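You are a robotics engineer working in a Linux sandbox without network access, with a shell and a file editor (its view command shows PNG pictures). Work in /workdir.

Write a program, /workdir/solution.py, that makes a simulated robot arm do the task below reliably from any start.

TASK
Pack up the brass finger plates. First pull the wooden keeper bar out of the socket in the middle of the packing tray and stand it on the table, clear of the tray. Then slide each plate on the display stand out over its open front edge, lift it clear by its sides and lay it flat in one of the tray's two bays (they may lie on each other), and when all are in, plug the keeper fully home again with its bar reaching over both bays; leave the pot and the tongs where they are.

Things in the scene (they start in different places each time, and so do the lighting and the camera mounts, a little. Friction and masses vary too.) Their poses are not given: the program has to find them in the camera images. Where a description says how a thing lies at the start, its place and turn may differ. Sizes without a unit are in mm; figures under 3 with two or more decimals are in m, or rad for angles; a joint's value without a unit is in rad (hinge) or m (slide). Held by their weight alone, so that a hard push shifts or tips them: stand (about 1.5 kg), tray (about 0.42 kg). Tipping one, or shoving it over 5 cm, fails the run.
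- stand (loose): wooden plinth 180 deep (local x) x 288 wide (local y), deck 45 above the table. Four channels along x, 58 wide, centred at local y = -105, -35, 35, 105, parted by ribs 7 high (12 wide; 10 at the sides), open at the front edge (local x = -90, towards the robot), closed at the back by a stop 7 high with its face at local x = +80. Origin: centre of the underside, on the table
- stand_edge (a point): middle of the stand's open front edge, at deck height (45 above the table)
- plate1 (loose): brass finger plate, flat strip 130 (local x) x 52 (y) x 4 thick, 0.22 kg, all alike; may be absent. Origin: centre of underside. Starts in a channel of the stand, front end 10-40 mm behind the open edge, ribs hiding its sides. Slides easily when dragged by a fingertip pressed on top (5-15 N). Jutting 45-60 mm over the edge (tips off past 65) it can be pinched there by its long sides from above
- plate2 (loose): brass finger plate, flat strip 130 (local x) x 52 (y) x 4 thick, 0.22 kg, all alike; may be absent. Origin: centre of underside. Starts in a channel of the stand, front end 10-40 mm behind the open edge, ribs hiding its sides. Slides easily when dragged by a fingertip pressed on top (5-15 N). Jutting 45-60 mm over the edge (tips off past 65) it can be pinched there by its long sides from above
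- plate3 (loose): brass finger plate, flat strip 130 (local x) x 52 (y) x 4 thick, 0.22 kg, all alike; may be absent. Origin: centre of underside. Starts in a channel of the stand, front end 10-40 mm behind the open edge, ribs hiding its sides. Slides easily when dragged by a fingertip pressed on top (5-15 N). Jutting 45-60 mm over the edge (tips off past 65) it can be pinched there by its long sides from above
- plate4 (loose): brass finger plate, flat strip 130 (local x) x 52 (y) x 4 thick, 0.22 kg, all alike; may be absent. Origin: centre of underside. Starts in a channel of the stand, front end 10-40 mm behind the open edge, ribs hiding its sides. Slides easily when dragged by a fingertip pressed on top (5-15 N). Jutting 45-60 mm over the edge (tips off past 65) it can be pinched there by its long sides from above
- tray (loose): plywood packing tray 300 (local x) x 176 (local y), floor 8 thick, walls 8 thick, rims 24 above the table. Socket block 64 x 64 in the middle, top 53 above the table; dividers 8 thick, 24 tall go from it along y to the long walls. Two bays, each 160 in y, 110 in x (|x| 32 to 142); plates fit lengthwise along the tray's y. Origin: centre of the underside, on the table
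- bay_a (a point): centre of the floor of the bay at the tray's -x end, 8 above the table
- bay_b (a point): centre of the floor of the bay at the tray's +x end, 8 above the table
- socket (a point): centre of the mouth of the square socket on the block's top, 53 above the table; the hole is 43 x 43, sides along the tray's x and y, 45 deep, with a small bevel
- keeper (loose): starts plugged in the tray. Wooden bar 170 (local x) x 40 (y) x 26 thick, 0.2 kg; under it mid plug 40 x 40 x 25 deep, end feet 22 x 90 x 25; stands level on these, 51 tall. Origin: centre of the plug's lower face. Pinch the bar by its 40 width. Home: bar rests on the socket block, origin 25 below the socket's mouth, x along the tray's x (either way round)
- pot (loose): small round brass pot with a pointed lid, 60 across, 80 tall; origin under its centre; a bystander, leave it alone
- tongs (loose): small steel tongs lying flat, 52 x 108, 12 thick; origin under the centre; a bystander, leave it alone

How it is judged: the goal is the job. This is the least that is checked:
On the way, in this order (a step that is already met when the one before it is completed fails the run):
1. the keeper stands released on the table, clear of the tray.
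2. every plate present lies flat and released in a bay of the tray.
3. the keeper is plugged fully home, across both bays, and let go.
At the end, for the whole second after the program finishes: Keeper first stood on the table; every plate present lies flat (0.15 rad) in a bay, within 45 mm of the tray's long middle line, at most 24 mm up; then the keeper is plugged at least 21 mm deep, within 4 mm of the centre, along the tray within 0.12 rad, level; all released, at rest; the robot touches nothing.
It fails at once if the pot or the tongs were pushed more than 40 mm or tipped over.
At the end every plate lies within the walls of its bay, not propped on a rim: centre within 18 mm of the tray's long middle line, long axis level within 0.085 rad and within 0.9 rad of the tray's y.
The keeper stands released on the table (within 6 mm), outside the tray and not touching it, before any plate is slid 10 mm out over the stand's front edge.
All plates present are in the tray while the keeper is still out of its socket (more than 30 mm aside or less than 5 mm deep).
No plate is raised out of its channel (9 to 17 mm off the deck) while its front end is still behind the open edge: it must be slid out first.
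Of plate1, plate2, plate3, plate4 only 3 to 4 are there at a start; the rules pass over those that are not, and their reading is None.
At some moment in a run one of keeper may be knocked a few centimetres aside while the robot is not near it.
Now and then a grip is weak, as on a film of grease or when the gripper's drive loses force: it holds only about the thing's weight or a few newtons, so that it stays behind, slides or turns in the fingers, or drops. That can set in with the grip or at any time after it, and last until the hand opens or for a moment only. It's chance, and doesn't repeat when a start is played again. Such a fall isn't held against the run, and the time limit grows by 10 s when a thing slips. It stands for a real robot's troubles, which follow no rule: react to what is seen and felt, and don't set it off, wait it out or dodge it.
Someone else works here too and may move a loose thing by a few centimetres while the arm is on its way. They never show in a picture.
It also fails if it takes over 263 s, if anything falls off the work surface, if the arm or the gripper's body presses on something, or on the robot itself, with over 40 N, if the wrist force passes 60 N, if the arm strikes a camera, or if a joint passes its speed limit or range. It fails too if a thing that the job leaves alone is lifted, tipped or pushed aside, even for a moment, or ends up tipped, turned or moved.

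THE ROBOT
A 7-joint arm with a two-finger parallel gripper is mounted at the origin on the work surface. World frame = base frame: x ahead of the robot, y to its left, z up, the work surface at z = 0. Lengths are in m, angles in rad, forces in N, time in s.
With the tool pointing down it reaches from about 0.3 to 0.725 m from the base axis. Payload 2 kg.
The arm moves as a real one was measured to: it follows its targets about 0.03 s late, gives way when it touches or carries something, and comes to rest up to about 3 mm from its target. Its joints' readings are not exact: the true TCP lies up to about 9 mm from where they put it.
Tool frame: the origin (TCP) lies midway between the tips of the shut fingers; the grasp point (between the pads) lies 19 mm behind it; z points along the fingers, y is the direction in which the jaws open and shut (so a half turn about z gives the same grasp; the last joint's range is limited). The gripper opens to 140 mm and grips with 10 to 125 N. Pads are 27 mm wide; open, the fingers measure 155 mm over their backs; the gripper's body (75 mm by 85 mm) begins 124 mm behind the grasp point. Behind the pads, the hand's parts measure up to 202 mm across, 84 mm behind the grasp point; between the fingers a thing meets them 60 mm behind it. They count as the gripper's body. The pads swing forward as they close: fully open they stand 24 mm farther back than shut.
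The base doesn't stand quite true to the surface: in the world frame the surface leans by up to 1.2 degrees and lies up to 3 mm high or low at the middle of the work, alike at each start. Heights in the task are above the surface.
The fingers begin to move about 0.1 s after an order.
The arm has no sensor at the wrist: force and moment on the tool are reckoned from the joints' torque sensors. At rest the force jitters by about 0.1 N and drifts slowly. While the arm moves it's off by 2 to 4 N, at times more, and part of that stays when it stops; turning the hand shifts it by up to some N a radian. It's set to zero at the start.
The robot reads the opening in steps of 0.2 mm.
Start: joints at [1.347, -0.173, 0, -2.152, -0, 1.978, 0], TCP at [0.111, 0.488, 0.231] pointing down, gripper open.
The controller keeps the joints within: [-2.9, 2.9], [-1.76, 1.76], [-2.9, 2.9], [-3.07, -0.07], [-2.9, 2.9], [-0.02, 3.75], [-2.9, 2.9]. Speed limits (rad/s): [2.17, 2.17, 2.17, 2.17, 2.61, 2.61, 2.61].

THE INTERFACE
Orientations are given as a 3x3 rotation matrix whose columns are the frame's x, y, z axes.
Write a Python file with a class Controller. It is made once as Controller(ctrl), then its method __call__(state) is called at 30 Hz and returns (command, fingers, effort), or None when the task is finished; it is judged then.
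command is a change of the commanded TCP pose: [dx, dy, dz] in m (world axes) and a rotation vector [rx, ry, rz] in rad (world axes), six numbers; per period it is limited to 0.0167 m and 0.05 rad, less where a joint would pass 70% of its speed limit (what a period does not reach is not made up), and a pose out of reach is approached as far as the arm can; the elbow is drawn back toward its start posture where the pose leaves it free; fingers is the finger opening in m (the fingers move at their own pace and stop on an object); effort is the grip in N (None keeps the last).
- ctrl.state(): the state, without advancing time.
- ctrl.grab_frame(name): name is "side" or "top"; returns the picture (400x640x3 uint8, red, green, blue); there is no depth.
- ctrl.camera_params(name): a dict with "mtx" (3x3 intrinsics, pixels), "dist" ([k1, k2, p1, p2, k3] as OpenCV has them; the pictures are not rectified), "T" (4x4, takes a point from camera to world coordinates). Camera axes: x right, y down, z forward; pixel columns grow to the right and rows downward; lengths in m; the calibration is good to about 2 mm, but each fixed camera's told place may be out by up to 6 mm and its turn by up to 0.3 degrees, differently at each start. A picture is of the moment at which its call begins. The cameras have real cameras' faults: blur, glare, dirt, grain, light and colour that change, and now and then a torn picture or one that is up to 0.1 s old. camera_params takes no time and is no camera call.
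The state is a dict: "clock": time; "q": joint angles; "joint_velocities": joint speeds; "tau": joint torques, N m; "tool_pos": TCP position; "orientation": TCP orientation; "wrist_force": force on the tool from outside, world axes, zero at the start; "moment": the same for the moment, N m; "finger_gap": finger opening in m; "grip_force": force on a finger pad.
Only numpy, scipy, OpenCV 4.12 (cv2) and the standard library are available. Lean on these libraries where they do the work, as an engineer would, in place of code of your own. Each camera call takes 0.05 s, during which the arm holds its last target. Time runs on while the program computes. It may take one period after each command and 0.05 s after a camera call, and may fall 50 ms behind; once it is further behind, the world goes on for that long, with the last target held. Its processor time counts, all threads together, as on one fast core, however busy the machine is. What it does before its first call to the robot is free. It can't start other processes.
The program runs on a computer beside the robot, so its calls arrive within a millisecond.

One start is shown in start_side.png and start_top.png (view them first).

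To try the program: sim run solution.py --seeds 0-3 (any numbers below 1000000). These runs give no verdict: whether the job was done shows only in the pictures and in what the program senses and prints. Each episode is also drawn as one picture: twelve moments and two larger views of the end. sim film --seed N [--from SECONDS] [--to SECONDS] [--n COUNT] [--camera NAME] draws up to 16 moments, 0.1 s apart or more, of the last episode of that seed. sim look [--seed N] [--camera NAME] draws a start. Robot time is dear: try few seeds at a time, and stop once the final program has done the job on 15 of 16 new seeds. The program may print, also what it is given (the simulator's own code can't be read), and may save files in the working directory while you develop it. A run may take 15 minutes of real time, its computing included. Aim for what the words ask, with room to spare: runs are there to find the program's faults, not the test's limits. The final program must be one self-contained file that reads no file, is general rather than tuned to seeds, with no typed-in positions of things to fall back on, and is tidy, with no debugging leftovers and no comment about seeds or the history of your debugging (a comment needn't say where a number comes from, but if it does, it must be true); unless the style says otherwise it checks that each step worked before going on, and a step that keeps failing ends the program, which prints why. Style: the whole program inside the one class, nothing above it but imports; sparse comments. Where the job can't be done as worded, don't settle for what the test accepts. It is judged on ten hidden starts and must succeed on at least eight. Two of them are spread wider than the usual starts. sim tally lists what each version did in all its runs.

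View /workdir/start_side.png

View /workdir/start_top.png

```bash
cd /workdir; ls -la; sim --help; sim run --help; sim film --help; sim look --help; nproc; python3 -V
```

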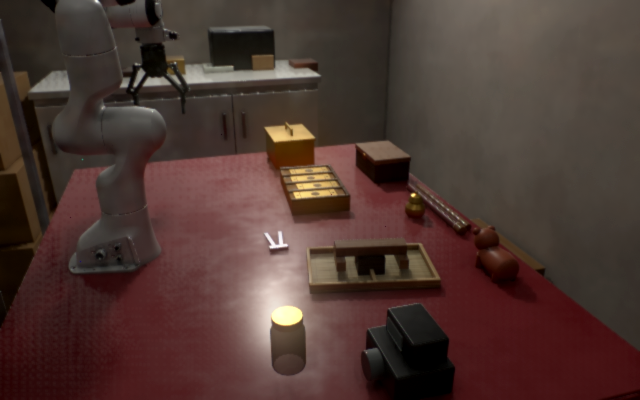

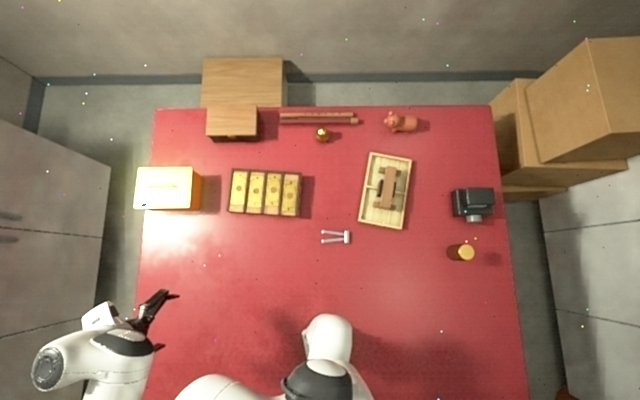

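```text
total 536
drwxr-xr-x  3 agent agent   4096 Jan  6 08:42 .
drwxr-xr-x 23 root  root    4096 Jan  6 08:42 ..
drwxr-xr-x  2 agent agent   4096 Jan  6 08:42 pics
-rw-r--r--  1 agent agent 249533 Jan  1  1970 start_side.png
-rw-r--r--  1 agent agent 283260 Jan  1  1970 start_top.png
usage: sim [-h] {run,look,film,tally} ...

positional arguments:
  {run,look,film,tally}

options:
  -h, --help            show this help message and exit
usage: sim run [-h] [--seeds SEEDS] [--film] program

positional arguments:
  program

options:
  -h, --help     show this help message and exit
  --seeds SEEDS
  --film
usage: sim film [-h] [--seed SEED] [--from START] [--to STOP] [--n N]
                [--camera CAMERA]

options:
  -h, --help       show this help message and exit
  --seed SEED
  --from START
  --to STOP
  --n N
  --camera CAMERA
usage: sim look [-h] [--seed SEED] [--camera CAMERA]

options:
  -h, --help       show this help message and exit
  --seed SEED
  --camera CAMERA
4
Python 3.13.15
```

```bash
cd /workdir; for s in 0 1 2; do sim look --seed $s; done; ls -la pics; python3 -c "import cv2,scipy,numpy;print(cv2.__version__,scipy.__version__,numpy.__version__)"; pip list 2>/dev/null
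mkdir -p d; cat > grab.py <<'E'
import numpy as np, cv2, pickle, time, os
class Controller:
    def __init__(s,c):
        s.c=c
    def __call__(s,st):
        c=s.c
        d={'st':st}
        for n in ('top','side'):
            d[n]=[c.grab_frame(n) for i in range(6)]
            d[n+'p']=c.camera_params(n)
        print(st,d['topp'],d['sidep'], os.environ.get('SEED'), os.getcwd())
        pickle.dump(d,open('/workdir/d/g%d.pkl'%time.time_ns(),'wb'))
        return None
E
time sim run grab.py --seeds 0-1; ls d pics
```

```text
picture: /workdir/pics/look_1.png
picture: /workdir/pics/look_2.png
picture: /workdir/pics/look_3.png
total 788
drwxr-xr-x 2 agent agent   4096 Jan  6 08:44 .
drwxr-xr-x 3 agent agent   4096 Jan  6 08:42 ..
-rw-r--r-- 1 agent agent 265235 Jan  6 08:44 look_1.png
-rw-r--r-- 1 agent agent 270233 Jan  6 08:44 look_2.png
-rw-r--r-- 1 agent agent 260205 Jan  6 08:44 look_3.png
4.12.0 1.16.1 2.3.5
seed 0: ran (1.9 s)
  peaks (forces smoothed over 0.04 s; joint_speed as a share of its limit): {'wrist_N': 0.04, 'joint_speed': 0.0}
  printed:
    {'clock': 0.0, 'q': array([ 1.34698178e+00, -1.74428742e-01,  3.27318820e-05, -2.15417823e+00,
           -4.95049857e-05,  1.97766557e+00,  3.44618575e-05]), 'joint_velocities': array([-0.00394399, -0.00197225, -0.00321057, -0.00031703,  0.00172176,
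            0.00564461,  0.00041351]), 'tau': array([ -0.31933021, -26.11102867,  -0.53080188,  24.79432936,
             0.63402372,   2.89531922,  -0.05872673]), 'tool_pos': array([0.11071148, 0.48637559, 0.23047347]), 'orientation': array([[ 2.21933229e-01,  9.75061778e-01, -4.12592375e-04],
           [ 9.75059639e-01, -2.21933607e-01, -2.04330441e-03],
           [-2.08391615e-03,  5.11749746e-05, -9.99997827e-01]]), 'wrist_force': array([0., 0., 0.]), 'moment': array([-0.00171657, -0.00111034, -0.002582  ]), 'grip_force': 0.0, 'finger_gap': 0.13997700000000002} {'mtx': array([[291.41111111,   0.        , 320.62222222],
           [  0.        , 291.23333333, 203.58888889],
           [  0.        ,   0.        ,   1.        ]]), 'dist': array([0., 0., 0., 0., 0.]), 'T': array([[-0.02463769, -0.97741703,  0.20987837,  0.28195239],
           [-0.99961242,  0.0268085 ,  0.00750407, -0.01769614],
           [-0.01296113, -0.20961215, -0.9776987 ,  1.17720467],
           [ 0.        ,  0.        ,  0.        ,  1.        ]])} {'mtx': array([[506.91111111,   0.        , 316.12222222],
           [  0.        , 506.37777778, 202.12222222],
           [  0.        ,   0.        ,   1.        ]]), 'dist': array([0., 0., 0., 0., 0.]), 'T': array([[ 0.9607786 , -0.11485125,  0.25241566,  0.16690978],
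           [-0.27728511, -0.38415535,  0.88064615, -1.2536312 ],
           [-0.00417649, -0.91609708, -0.40093478,  0.62727639],
           [ 0.        ,  0.        ,  0.        ,  1.        ]])} None /workdir
seed 1: ran (1.9 s)
  peaks (forces smoothed over 0.04 s; joint_speed as a share of its limit): {'wrist_N': 0.04, 'joint_speed': 0.0}
  printed:
    {'clock': 0.0, 'q': array([ 1.34700385e+00, -1.74408521e-01,  1.96210464e-06, -2.15420020e+00,
           -4.32722642e-05,  1.97772393e+00, -9.14863879e-06]), 'joint_velocities': array([-0.00337354, -0.00052353,  0.00423195,  0.00305767,  0.00221143,
            0.00268357,  0.00153111]), 'tau': array([ -0.31704379, -26.09401557,  -0.52262306,  24.81458156,
             0.64917878,   2.90185345,  -0.05899311]), 'tool_pos': array([0.1107152 , 0.48638399, 0.23045811]), 'orientation': array([[ 2.21901139e-01,  9.75069079e-01, -4.19807996e-04],
           [ 9.75066977e-01, -2.21901533e-01, -2.02507151e-03],
           [-2.06774065e-03,  4.00247620e-05, -9.99997861e-01]]), 'wrist_force': array([0., 0., 0.]), 'moment': array([ 0.00254794, -0.00582958,  0.00172474]), 'grip_force': 0.0, 'finger_gap': 0.13997700000000002} {'mtx': array([[291.41111111,   0.        , 320.62222222],
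           [  0.        , 291.23333333, 203.58888889],
           [  0.        ,   0.        ,   1.        ]]), 'dist': array([0., 0., 0., 0., 0.]), 'T': array([[-0.03914784, -0.97527536,  0.21749809,  0.26466068],
           [-0.99902592,  0.04263705,  0.01137092, -0.00735511],
           [-0.02036325, -0.21684108, -0.97599451,  1.19855409],
           [ 0.        ,  0.        ,  0.        ,  1.        ]])} {'mtx': array([[506.91111111,   0.        , 316.12222222],
           [  0.        , 506.37777778, 202.12222222],
           [  0.        ,   0.        ,   1.        ]]), 'dist': array([0., 0., 0., 0., 0.]), 'T': array([[ 0.95595083, -0.15311956,  0.25042447,  0.16662301],
           [-0.29107102, -0.38437277,  0.87609088, -1.23946059],
           [-0.03789031, -0.91039111, -0.41201013,  0.64185396],
           [ 0.        ,  0.        ,  0.        ,  1.        ]])} None /workdir
2 run
d:
g1799225105285951101.pkl
g1799225106131245232.pkl

pics:
look_1.png
look_2.png
look_3.png

real	0m22.797s
user	0m0.068s
sys	0m0.012s
```

View /workdir/pics/look_1.png

View /workdir/pics/look_2.png

View /workdir/pics/look_3.png

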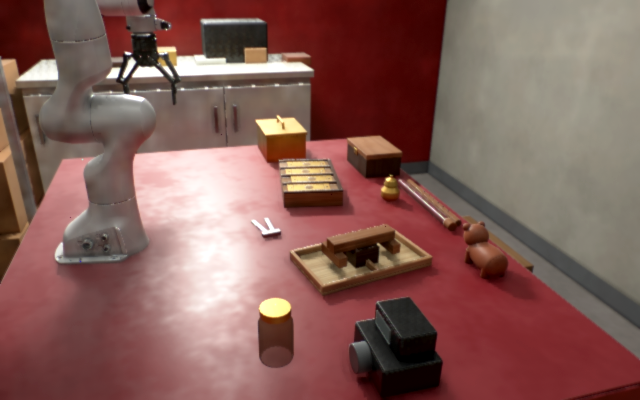

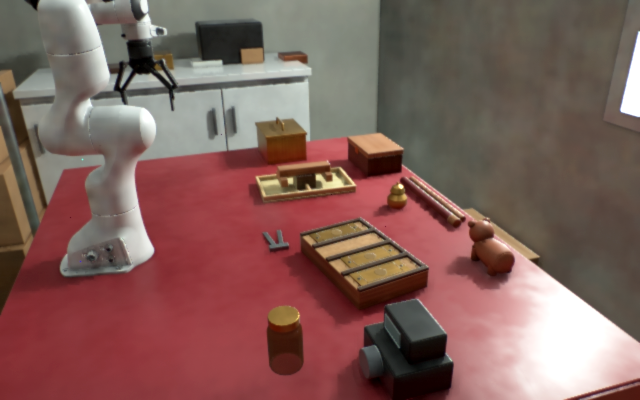

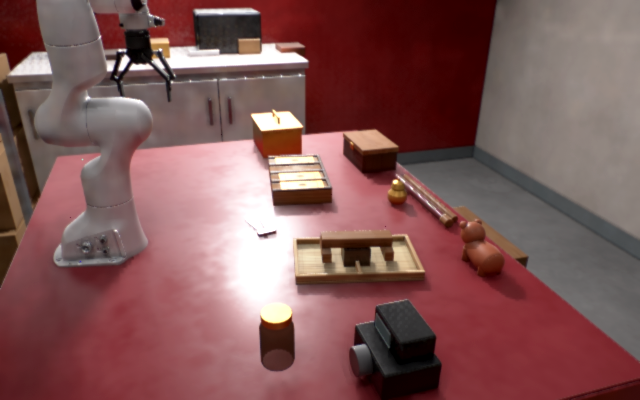

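```bash
cd /workdir; sed -i '/print(st/d' grab.py; time sim run grab.py --seeds 2-23 | tail -5; ls d pics | wc -l
cat > v.py <<'E'
import numpy as np, cv2, pickle, glob
def load(): return [pickle.load(open(f,'rb')) for f in sorted(glob.glob('d/g*.pkl'))]
def proj(p,P):
    T=p['T']; c=(P-T[:3,3])@T[:3,:3]
    return (c[...,:2]/c[...,2:])*np.diag(p['mtx'])[:2]+p['mtx'][:2,2]
def ortho(img,p,z,x0=0.15,x1=0.9,y0=-0.55,y1=0.55,r=0.002):
    X,Y=np.meshgrid(np.arange(x1,x0,-r),np.arange(y1,y0,-r),indexing='ij')
    uv=proj(p,np.stack([X,Y,X*0+z],-1)).astype(np.float32)
    return cv2.remap(img,uv[...,0],uv[...,1],cv2.INTER_CUBIC)
if __name__=='__main__':
    D=load()
    ims=[ortho(np.median(d['top'],0).astype(np.uint8),d['topp'],0.03) for d in D]
    for k in range(2):
        cv2.imwrite('o%d.png'%k,np.vstack([np.hstack(ims[k*12+i*3:k*12+i*3+3]) for i in range(4)])[...,::-1])
E
python3 v.py
```

View /workdir/o0.png

View /workdir/o1.png

```text
seed 22: ran (1.9 s)
  peaks (forces smoothed over 0.04 s; joint_speed as a share of its limit): {'wrist_N': 0.04, 'joint_speed': 0.0}
seed 23: ran (1.9 s)
  peaks (forces smoothed over 0.04 s; joint_speed as a share of its limit): {'wrist_N': 0.04, 'joint_speed': 0.0}
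22 run
30

real	1m49.778s
user	0m0.050s
sys	0m0.021s
```

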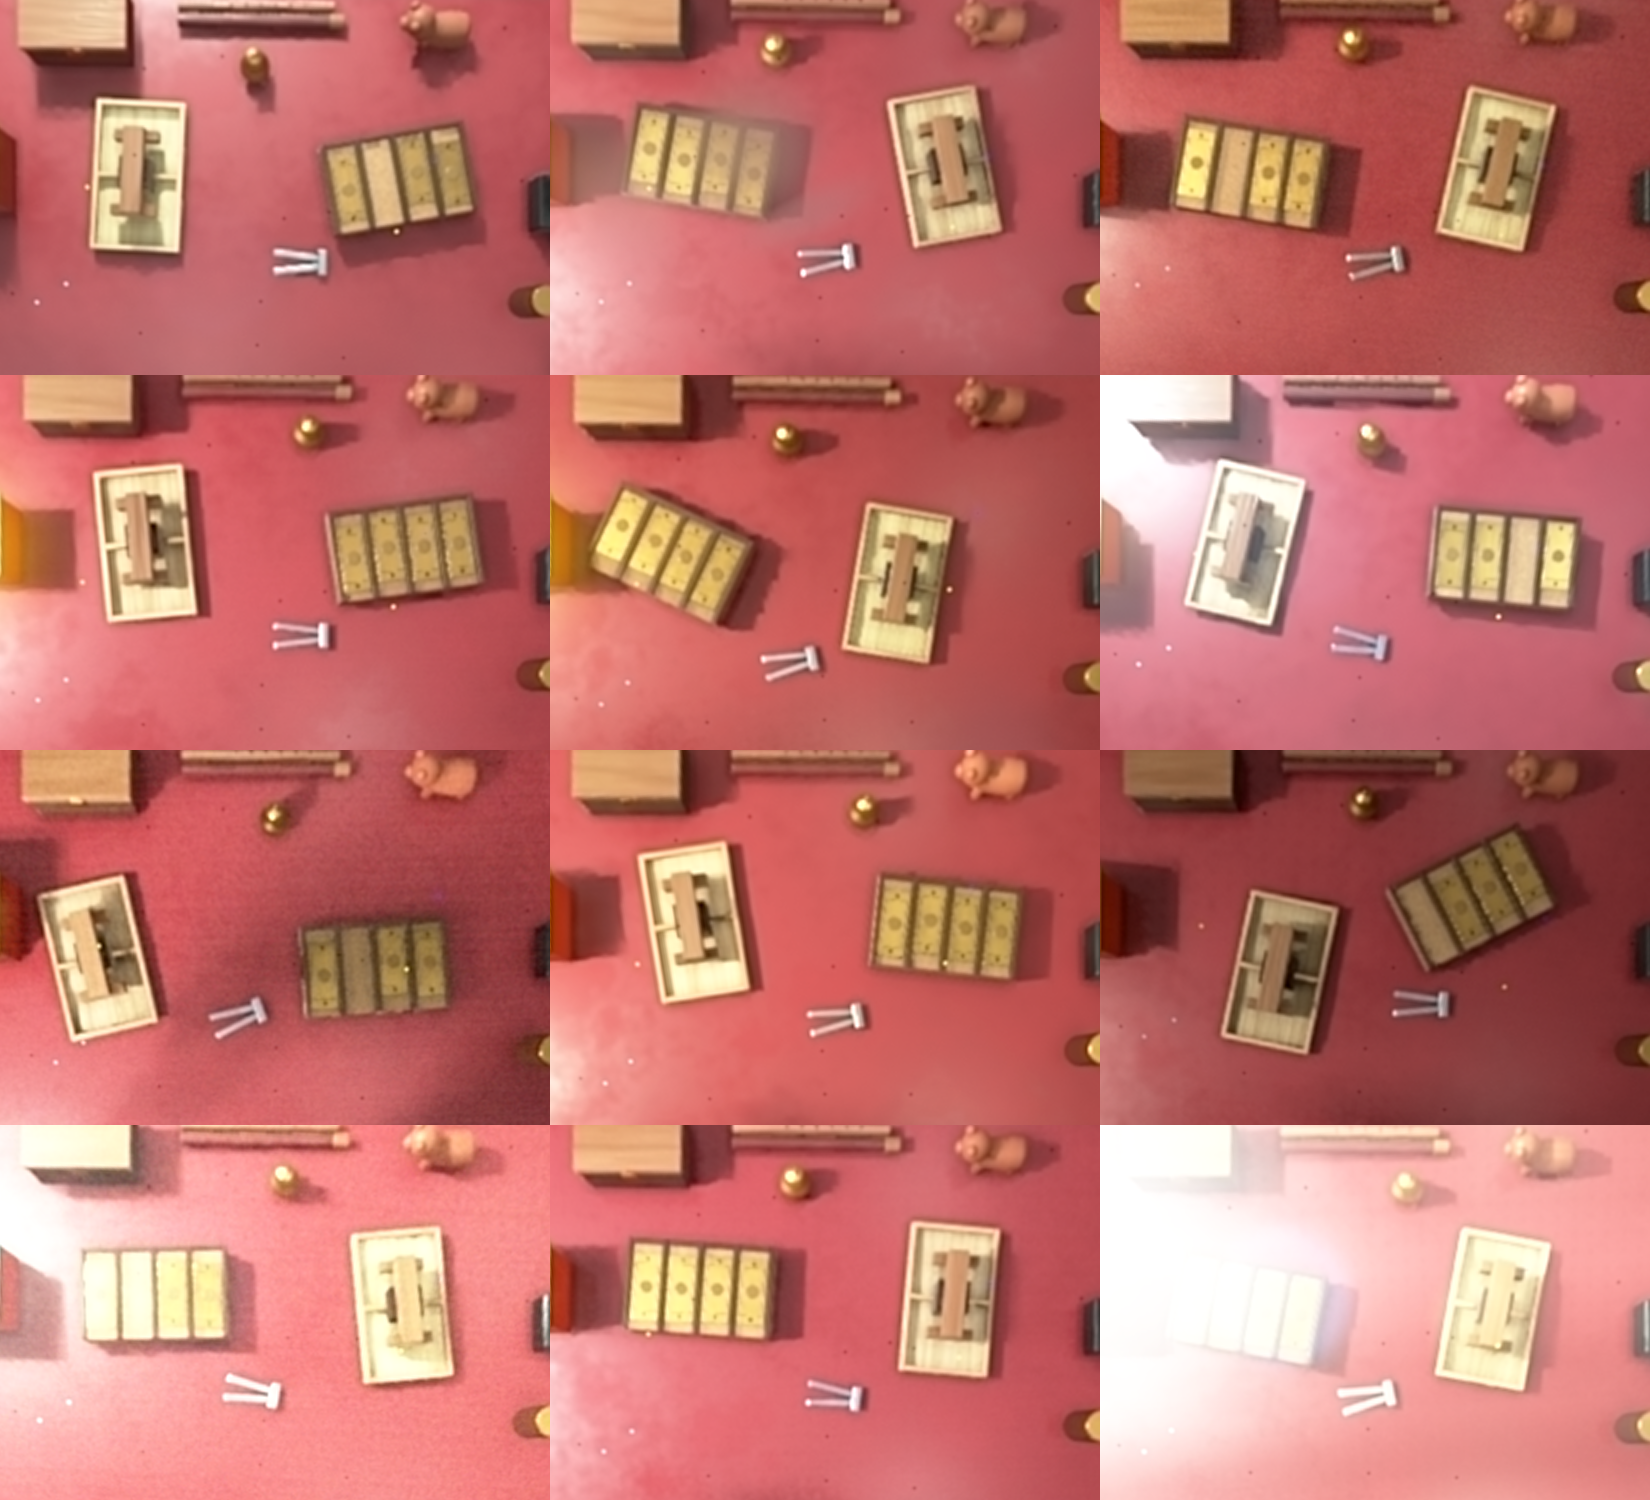

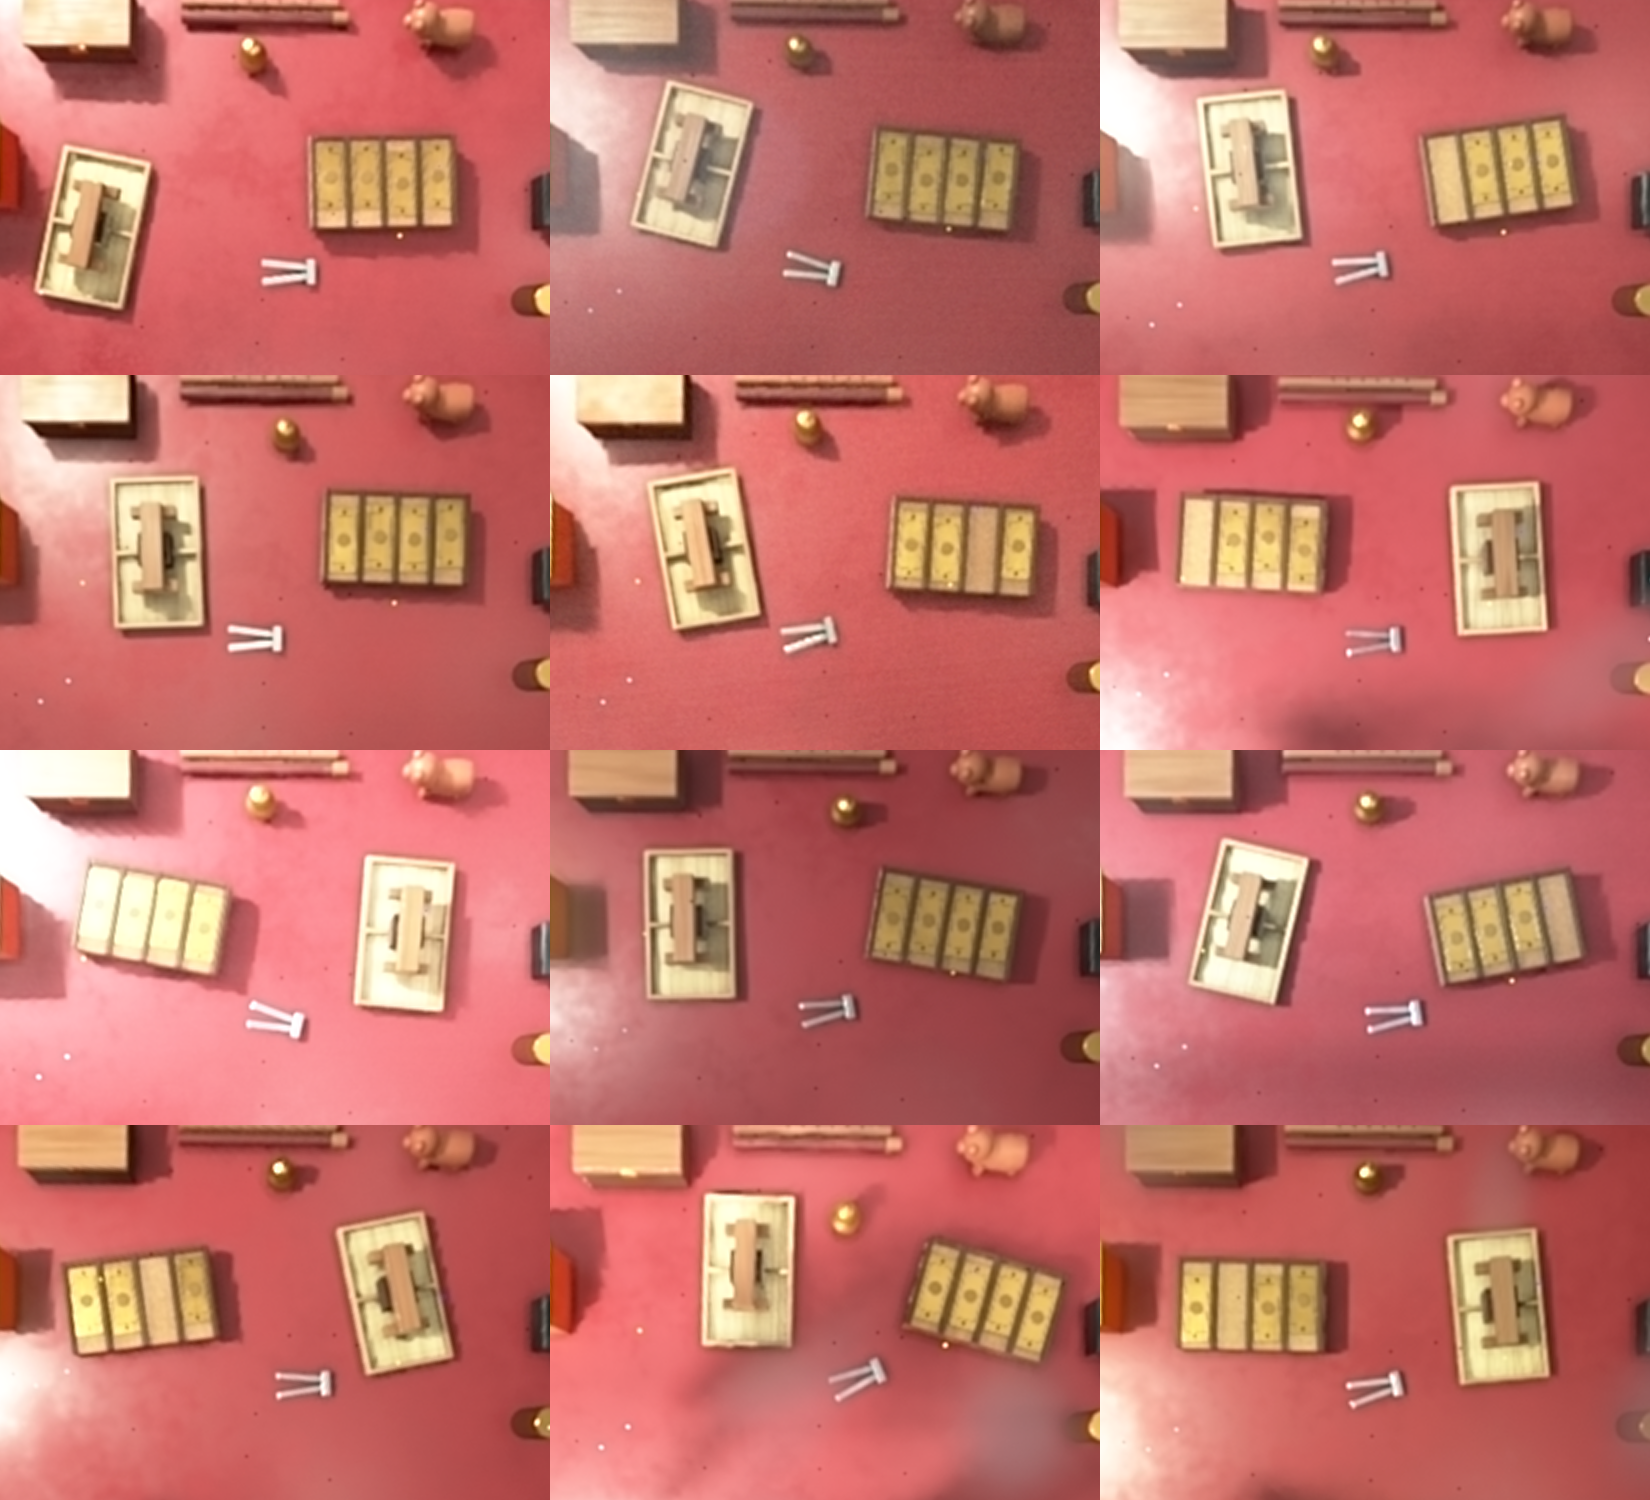

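```bash
cd /workdir; cat > v2.py <<'E'
from v import *
D=load()
ims=[cv2.resize(np.median(d['side'],0).astype(np.uint8)[130:330,220:480],None,fx=2,fy=2,interpolation=cv2.INTER_CUBIC) for d in D]
cv2.imwrite('o0.png',np.vstack([np.hstack(ims[i*3:i*3+3]) for i in range(4)])[...,::-1])
r=[]
for i in (0,8,11):
    d=D[i]
    r.append(np.hstack([cv2.resize(d['top'][k][120:260,190:450],None,fx=3.5,fy=3.5,interpolation=cv2.INTER_CUBIC) for k in (0,5)]))
cv2.imwrite('o1.png',np.vstack(r)[...,::-1])
E
python3 v2.py
```

View /workdir/o0.png

View /workdir/o1.png

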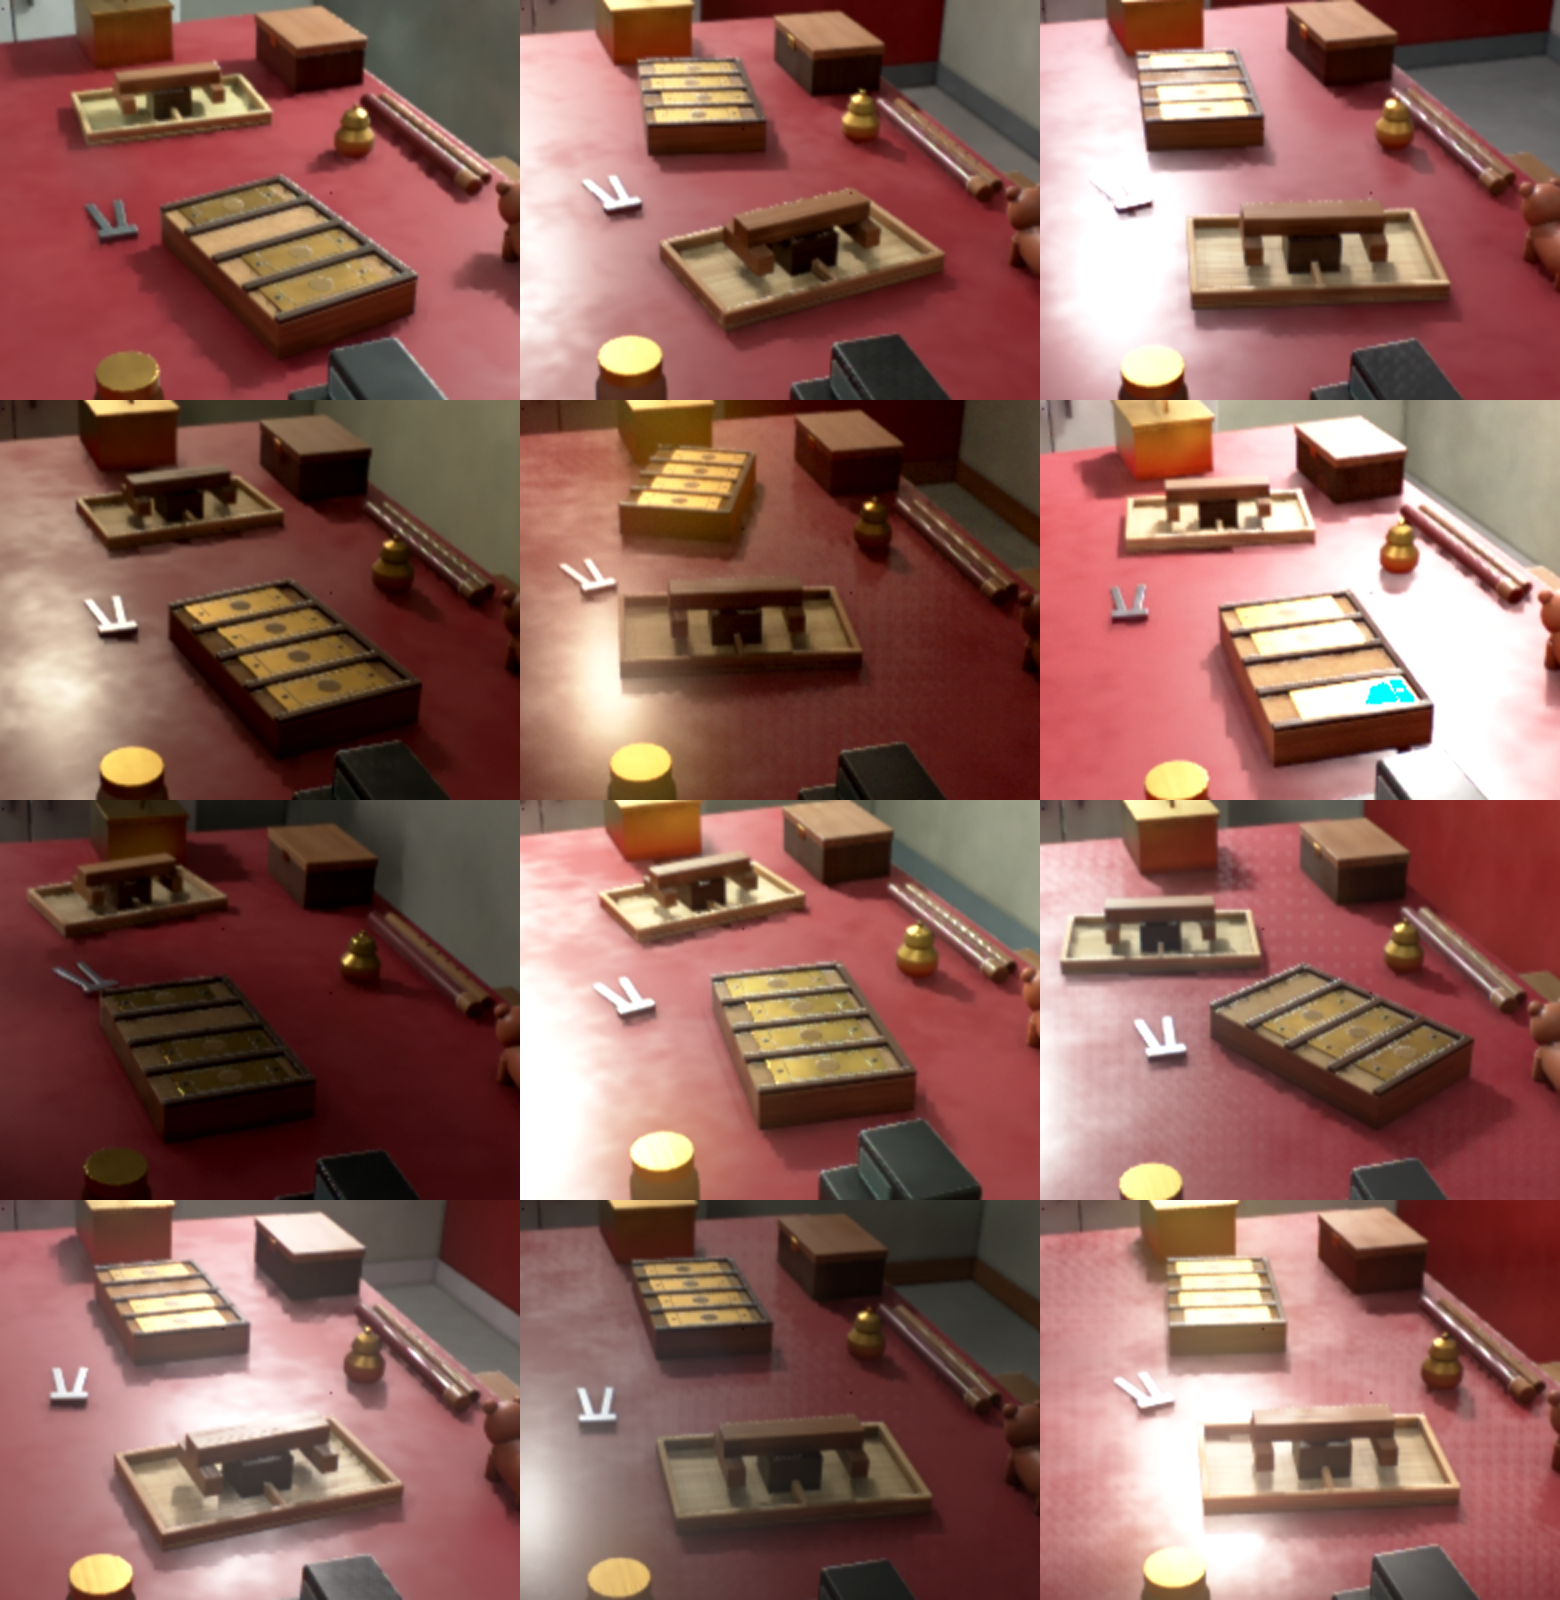

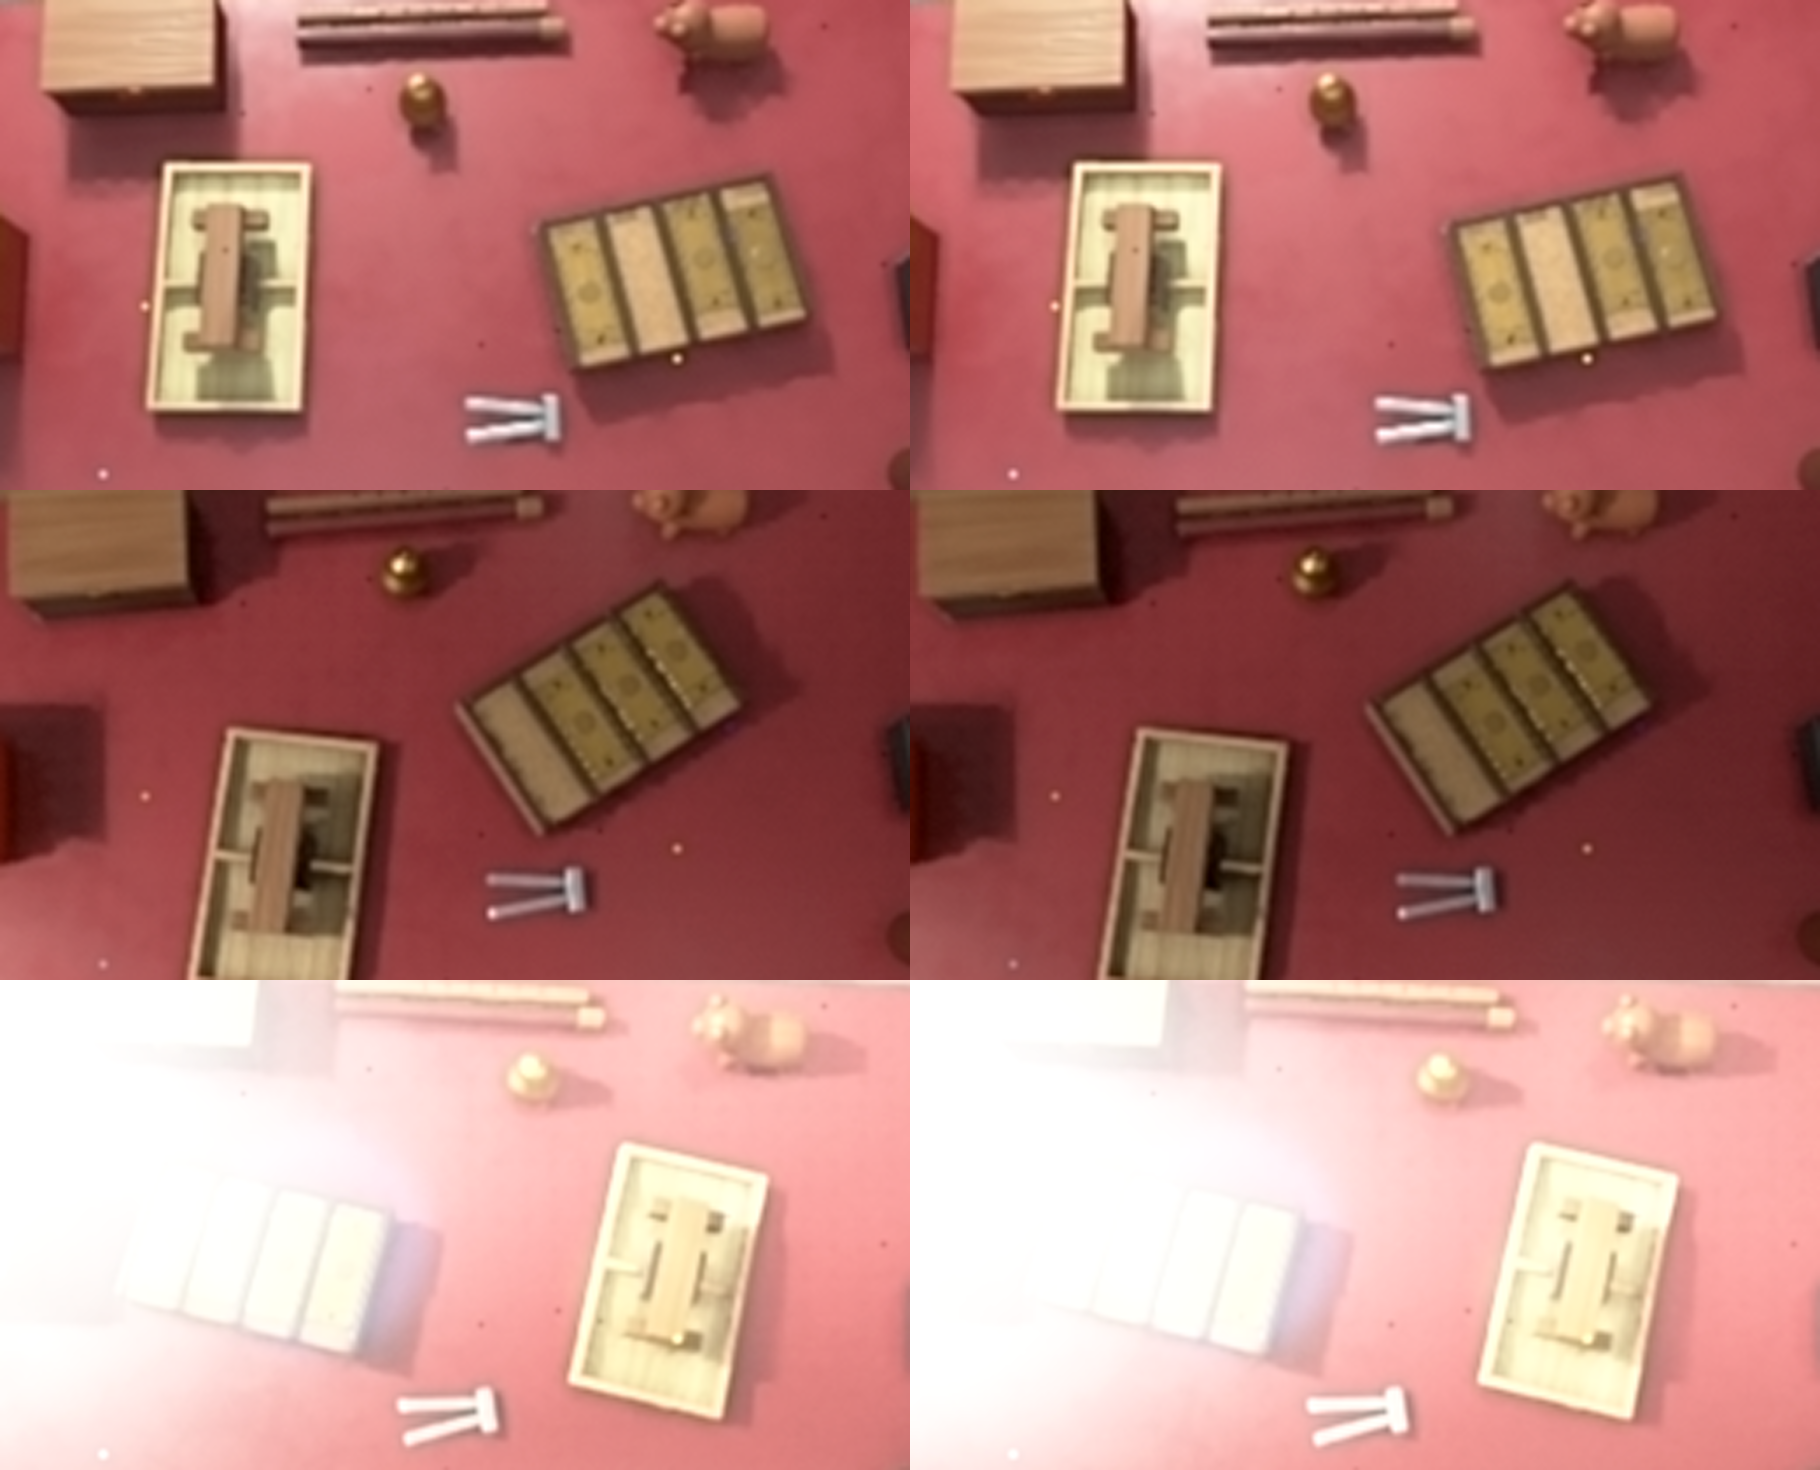

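```bash
cd /workdir; cat > t1.py <<'E'
import numpy as np, cv2, pickle, time
from scipy.spatial.transform import Rotation as Rot
class Controller:
    def __init__(s,c):
        s.c=c; s.g=s.run(); s.f=0.0; s.log=[]; s.cmd=np.zeros(3); s.tag=''; s.im=[]
    def __call__(s,st):
        s.s=st
        s.log.append(dict(st,cmd=s.cmd.copy(),tag=s.tag))
        d=next(s.g,None)
        if d is None:
            pickle.dump((s.log,s.im),open('/workdir/d/t%d.pkl'%time.time_ns(),'wb')); return None
        s.cmd+=d[:3]
        return d,s.f,40
    def wait(s,n):
        for i in range(n): yield np.zeros(6)
    def move(s,p,yaw,v=0.25):
        R=Rot.from_euler('z',yaw)*Rot.from_euler('x',np.pi)
        d=np.r_[np.array(p)-s.s['tool_pos'],(R*Rot.from_matrix(s.s['orientation']).inv()).as_rotvec()]
        n=int(30*max(0.4,np.linalg.norm(d[:3])/v*1.5,np.linalg.norm(d[3:])/0.7))
        u=np.linspace(0,1,n+1); u=u*u*(3-2*u)
        for k in np.diff(u): yield d*k
        yield from s.wait(10)
    def run(s):
        for p in [(0.2,0.36),(0.55,0.0),(0.7,0.0),(0.27,0.0+0.18),(0.25,-0.3)]:
            s.tag='move'
            yield from s.move((*p,0.15),0)
            s.im.append((s.s,{n:(s.c.grab_frame(n),s.c.camera_params(n)) for n in ('top','side')}))
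            yield from s.move((*p,0.03),0)
            s.tag='down'
            for i in range(8): yield np.array([0,0,-0.0005,0,0,0])
            f0=s.s['wrist_force'][2]
            for i in range(120):
                yield np.array([0,0,-0.0005,0,0,0])
                if s.s['wrist_force'][2]-f0>10: break
            s.tag='hold'
            yield from s.wait(10)
            print(p,s.s['tool_pos'],s.s['wrist_force'])
            s.tag='drag'
            for i in range(20): yield np.array([-0.001,0,0,0,0,0])
            s.tag='move'
            yield from s.move((*p,0.15),0)
        yield from s.move((0.32,0,0.2),0)
        s.im.append((s.s,{n:(s.c.grab_frame(n),s.c.camera_params(n)) for n in ('top','side')}))
        s.f=0.14; yield from s.wait(40)
        s.f=0.05; yield from s.wait(40)
E
time sim run t1.py --seeds 1-2; python3 -c "import matplotlib"
```

```text
seed 1: ran (47.4 s, 0.1 s of it while the program computed)
  peaks (forces smoothed over 0.04 s; joint_speed as a share of its limit): {'wrist_N': 12.87, 'joint_speed': 0.49}; upsets: ['keeper knocked at 37.3 s']
  printed:
    (0.2, 0.36) [0.20026778 0.35962293 0.00418855] [-4.70884678  0.53748047  6.07025391]
    (0.55, 0.0) [ 0.54957146  0.00075074 -0.00315006] [-6.41923876  2.26250436 12.2733223 ]
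    (0.7, 0.0) [ 6.98762444e-01  6.51474049e-04 -4.08129793e-03] [-3.73767744  0.63542788  2.48125026]
    (0.27, 0.18) [0.2690369  0.18016036 0.00131409] [-5.96843579 -0.0715271   7.08498848]
    (0.25, -0.3) [ 0.2502547  -0.29980241 -0.00356051] [-3.40748838  1.76367213  2.84574429]
seed 2: ran (47.43 s, 0.09 s of it while the program computed)
  peaks (forces smoothed over 0.04 s; joint_speed as a share of its limit): {'wrist_N': 13.95, 'joint_speed': 0.49}; upsets: ['keeper knocked at 44.2 s']
  printed:
    (0.2, 0.36) [0.20025767 0.35960242 0.00419404] [-1.29850969 -2.7622618   5.80780244]
    (0.55, 0.0) [ 0.54956699  0.00075451 -0.00315657] [-2.99831168 -1.12951399 12.50113443]
    (0.7, 0.0) [ 6.98815283e-01  6.45947166e-04 -4.06324304e-03] [-1.25721721 -1.45774267  1.66860796]
    (0.27, 0.18) [0.26905832 0.1801478  0.00131835] [-4.67561997 -4.12777609  7.74218244]
    (0.25, -0.3) [ 0.2502664  -0.29979928 -0.00355721] [-1.87827045  0.22038512  2.77911533]
seed 1 drawn, picture: /workdir/pics/film_26_1.png
seed 2 drawn, picture: /workdir/pics/film_26_2.png
2 run

real	1m14.045s
user	0m0.058s
sys	0m0.050s
Traceback (most recent call last):
  File "<string>", line 1, in <module>
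    import matplotlib
ModuleNotFoundError: No module named 'matplotlib'
```

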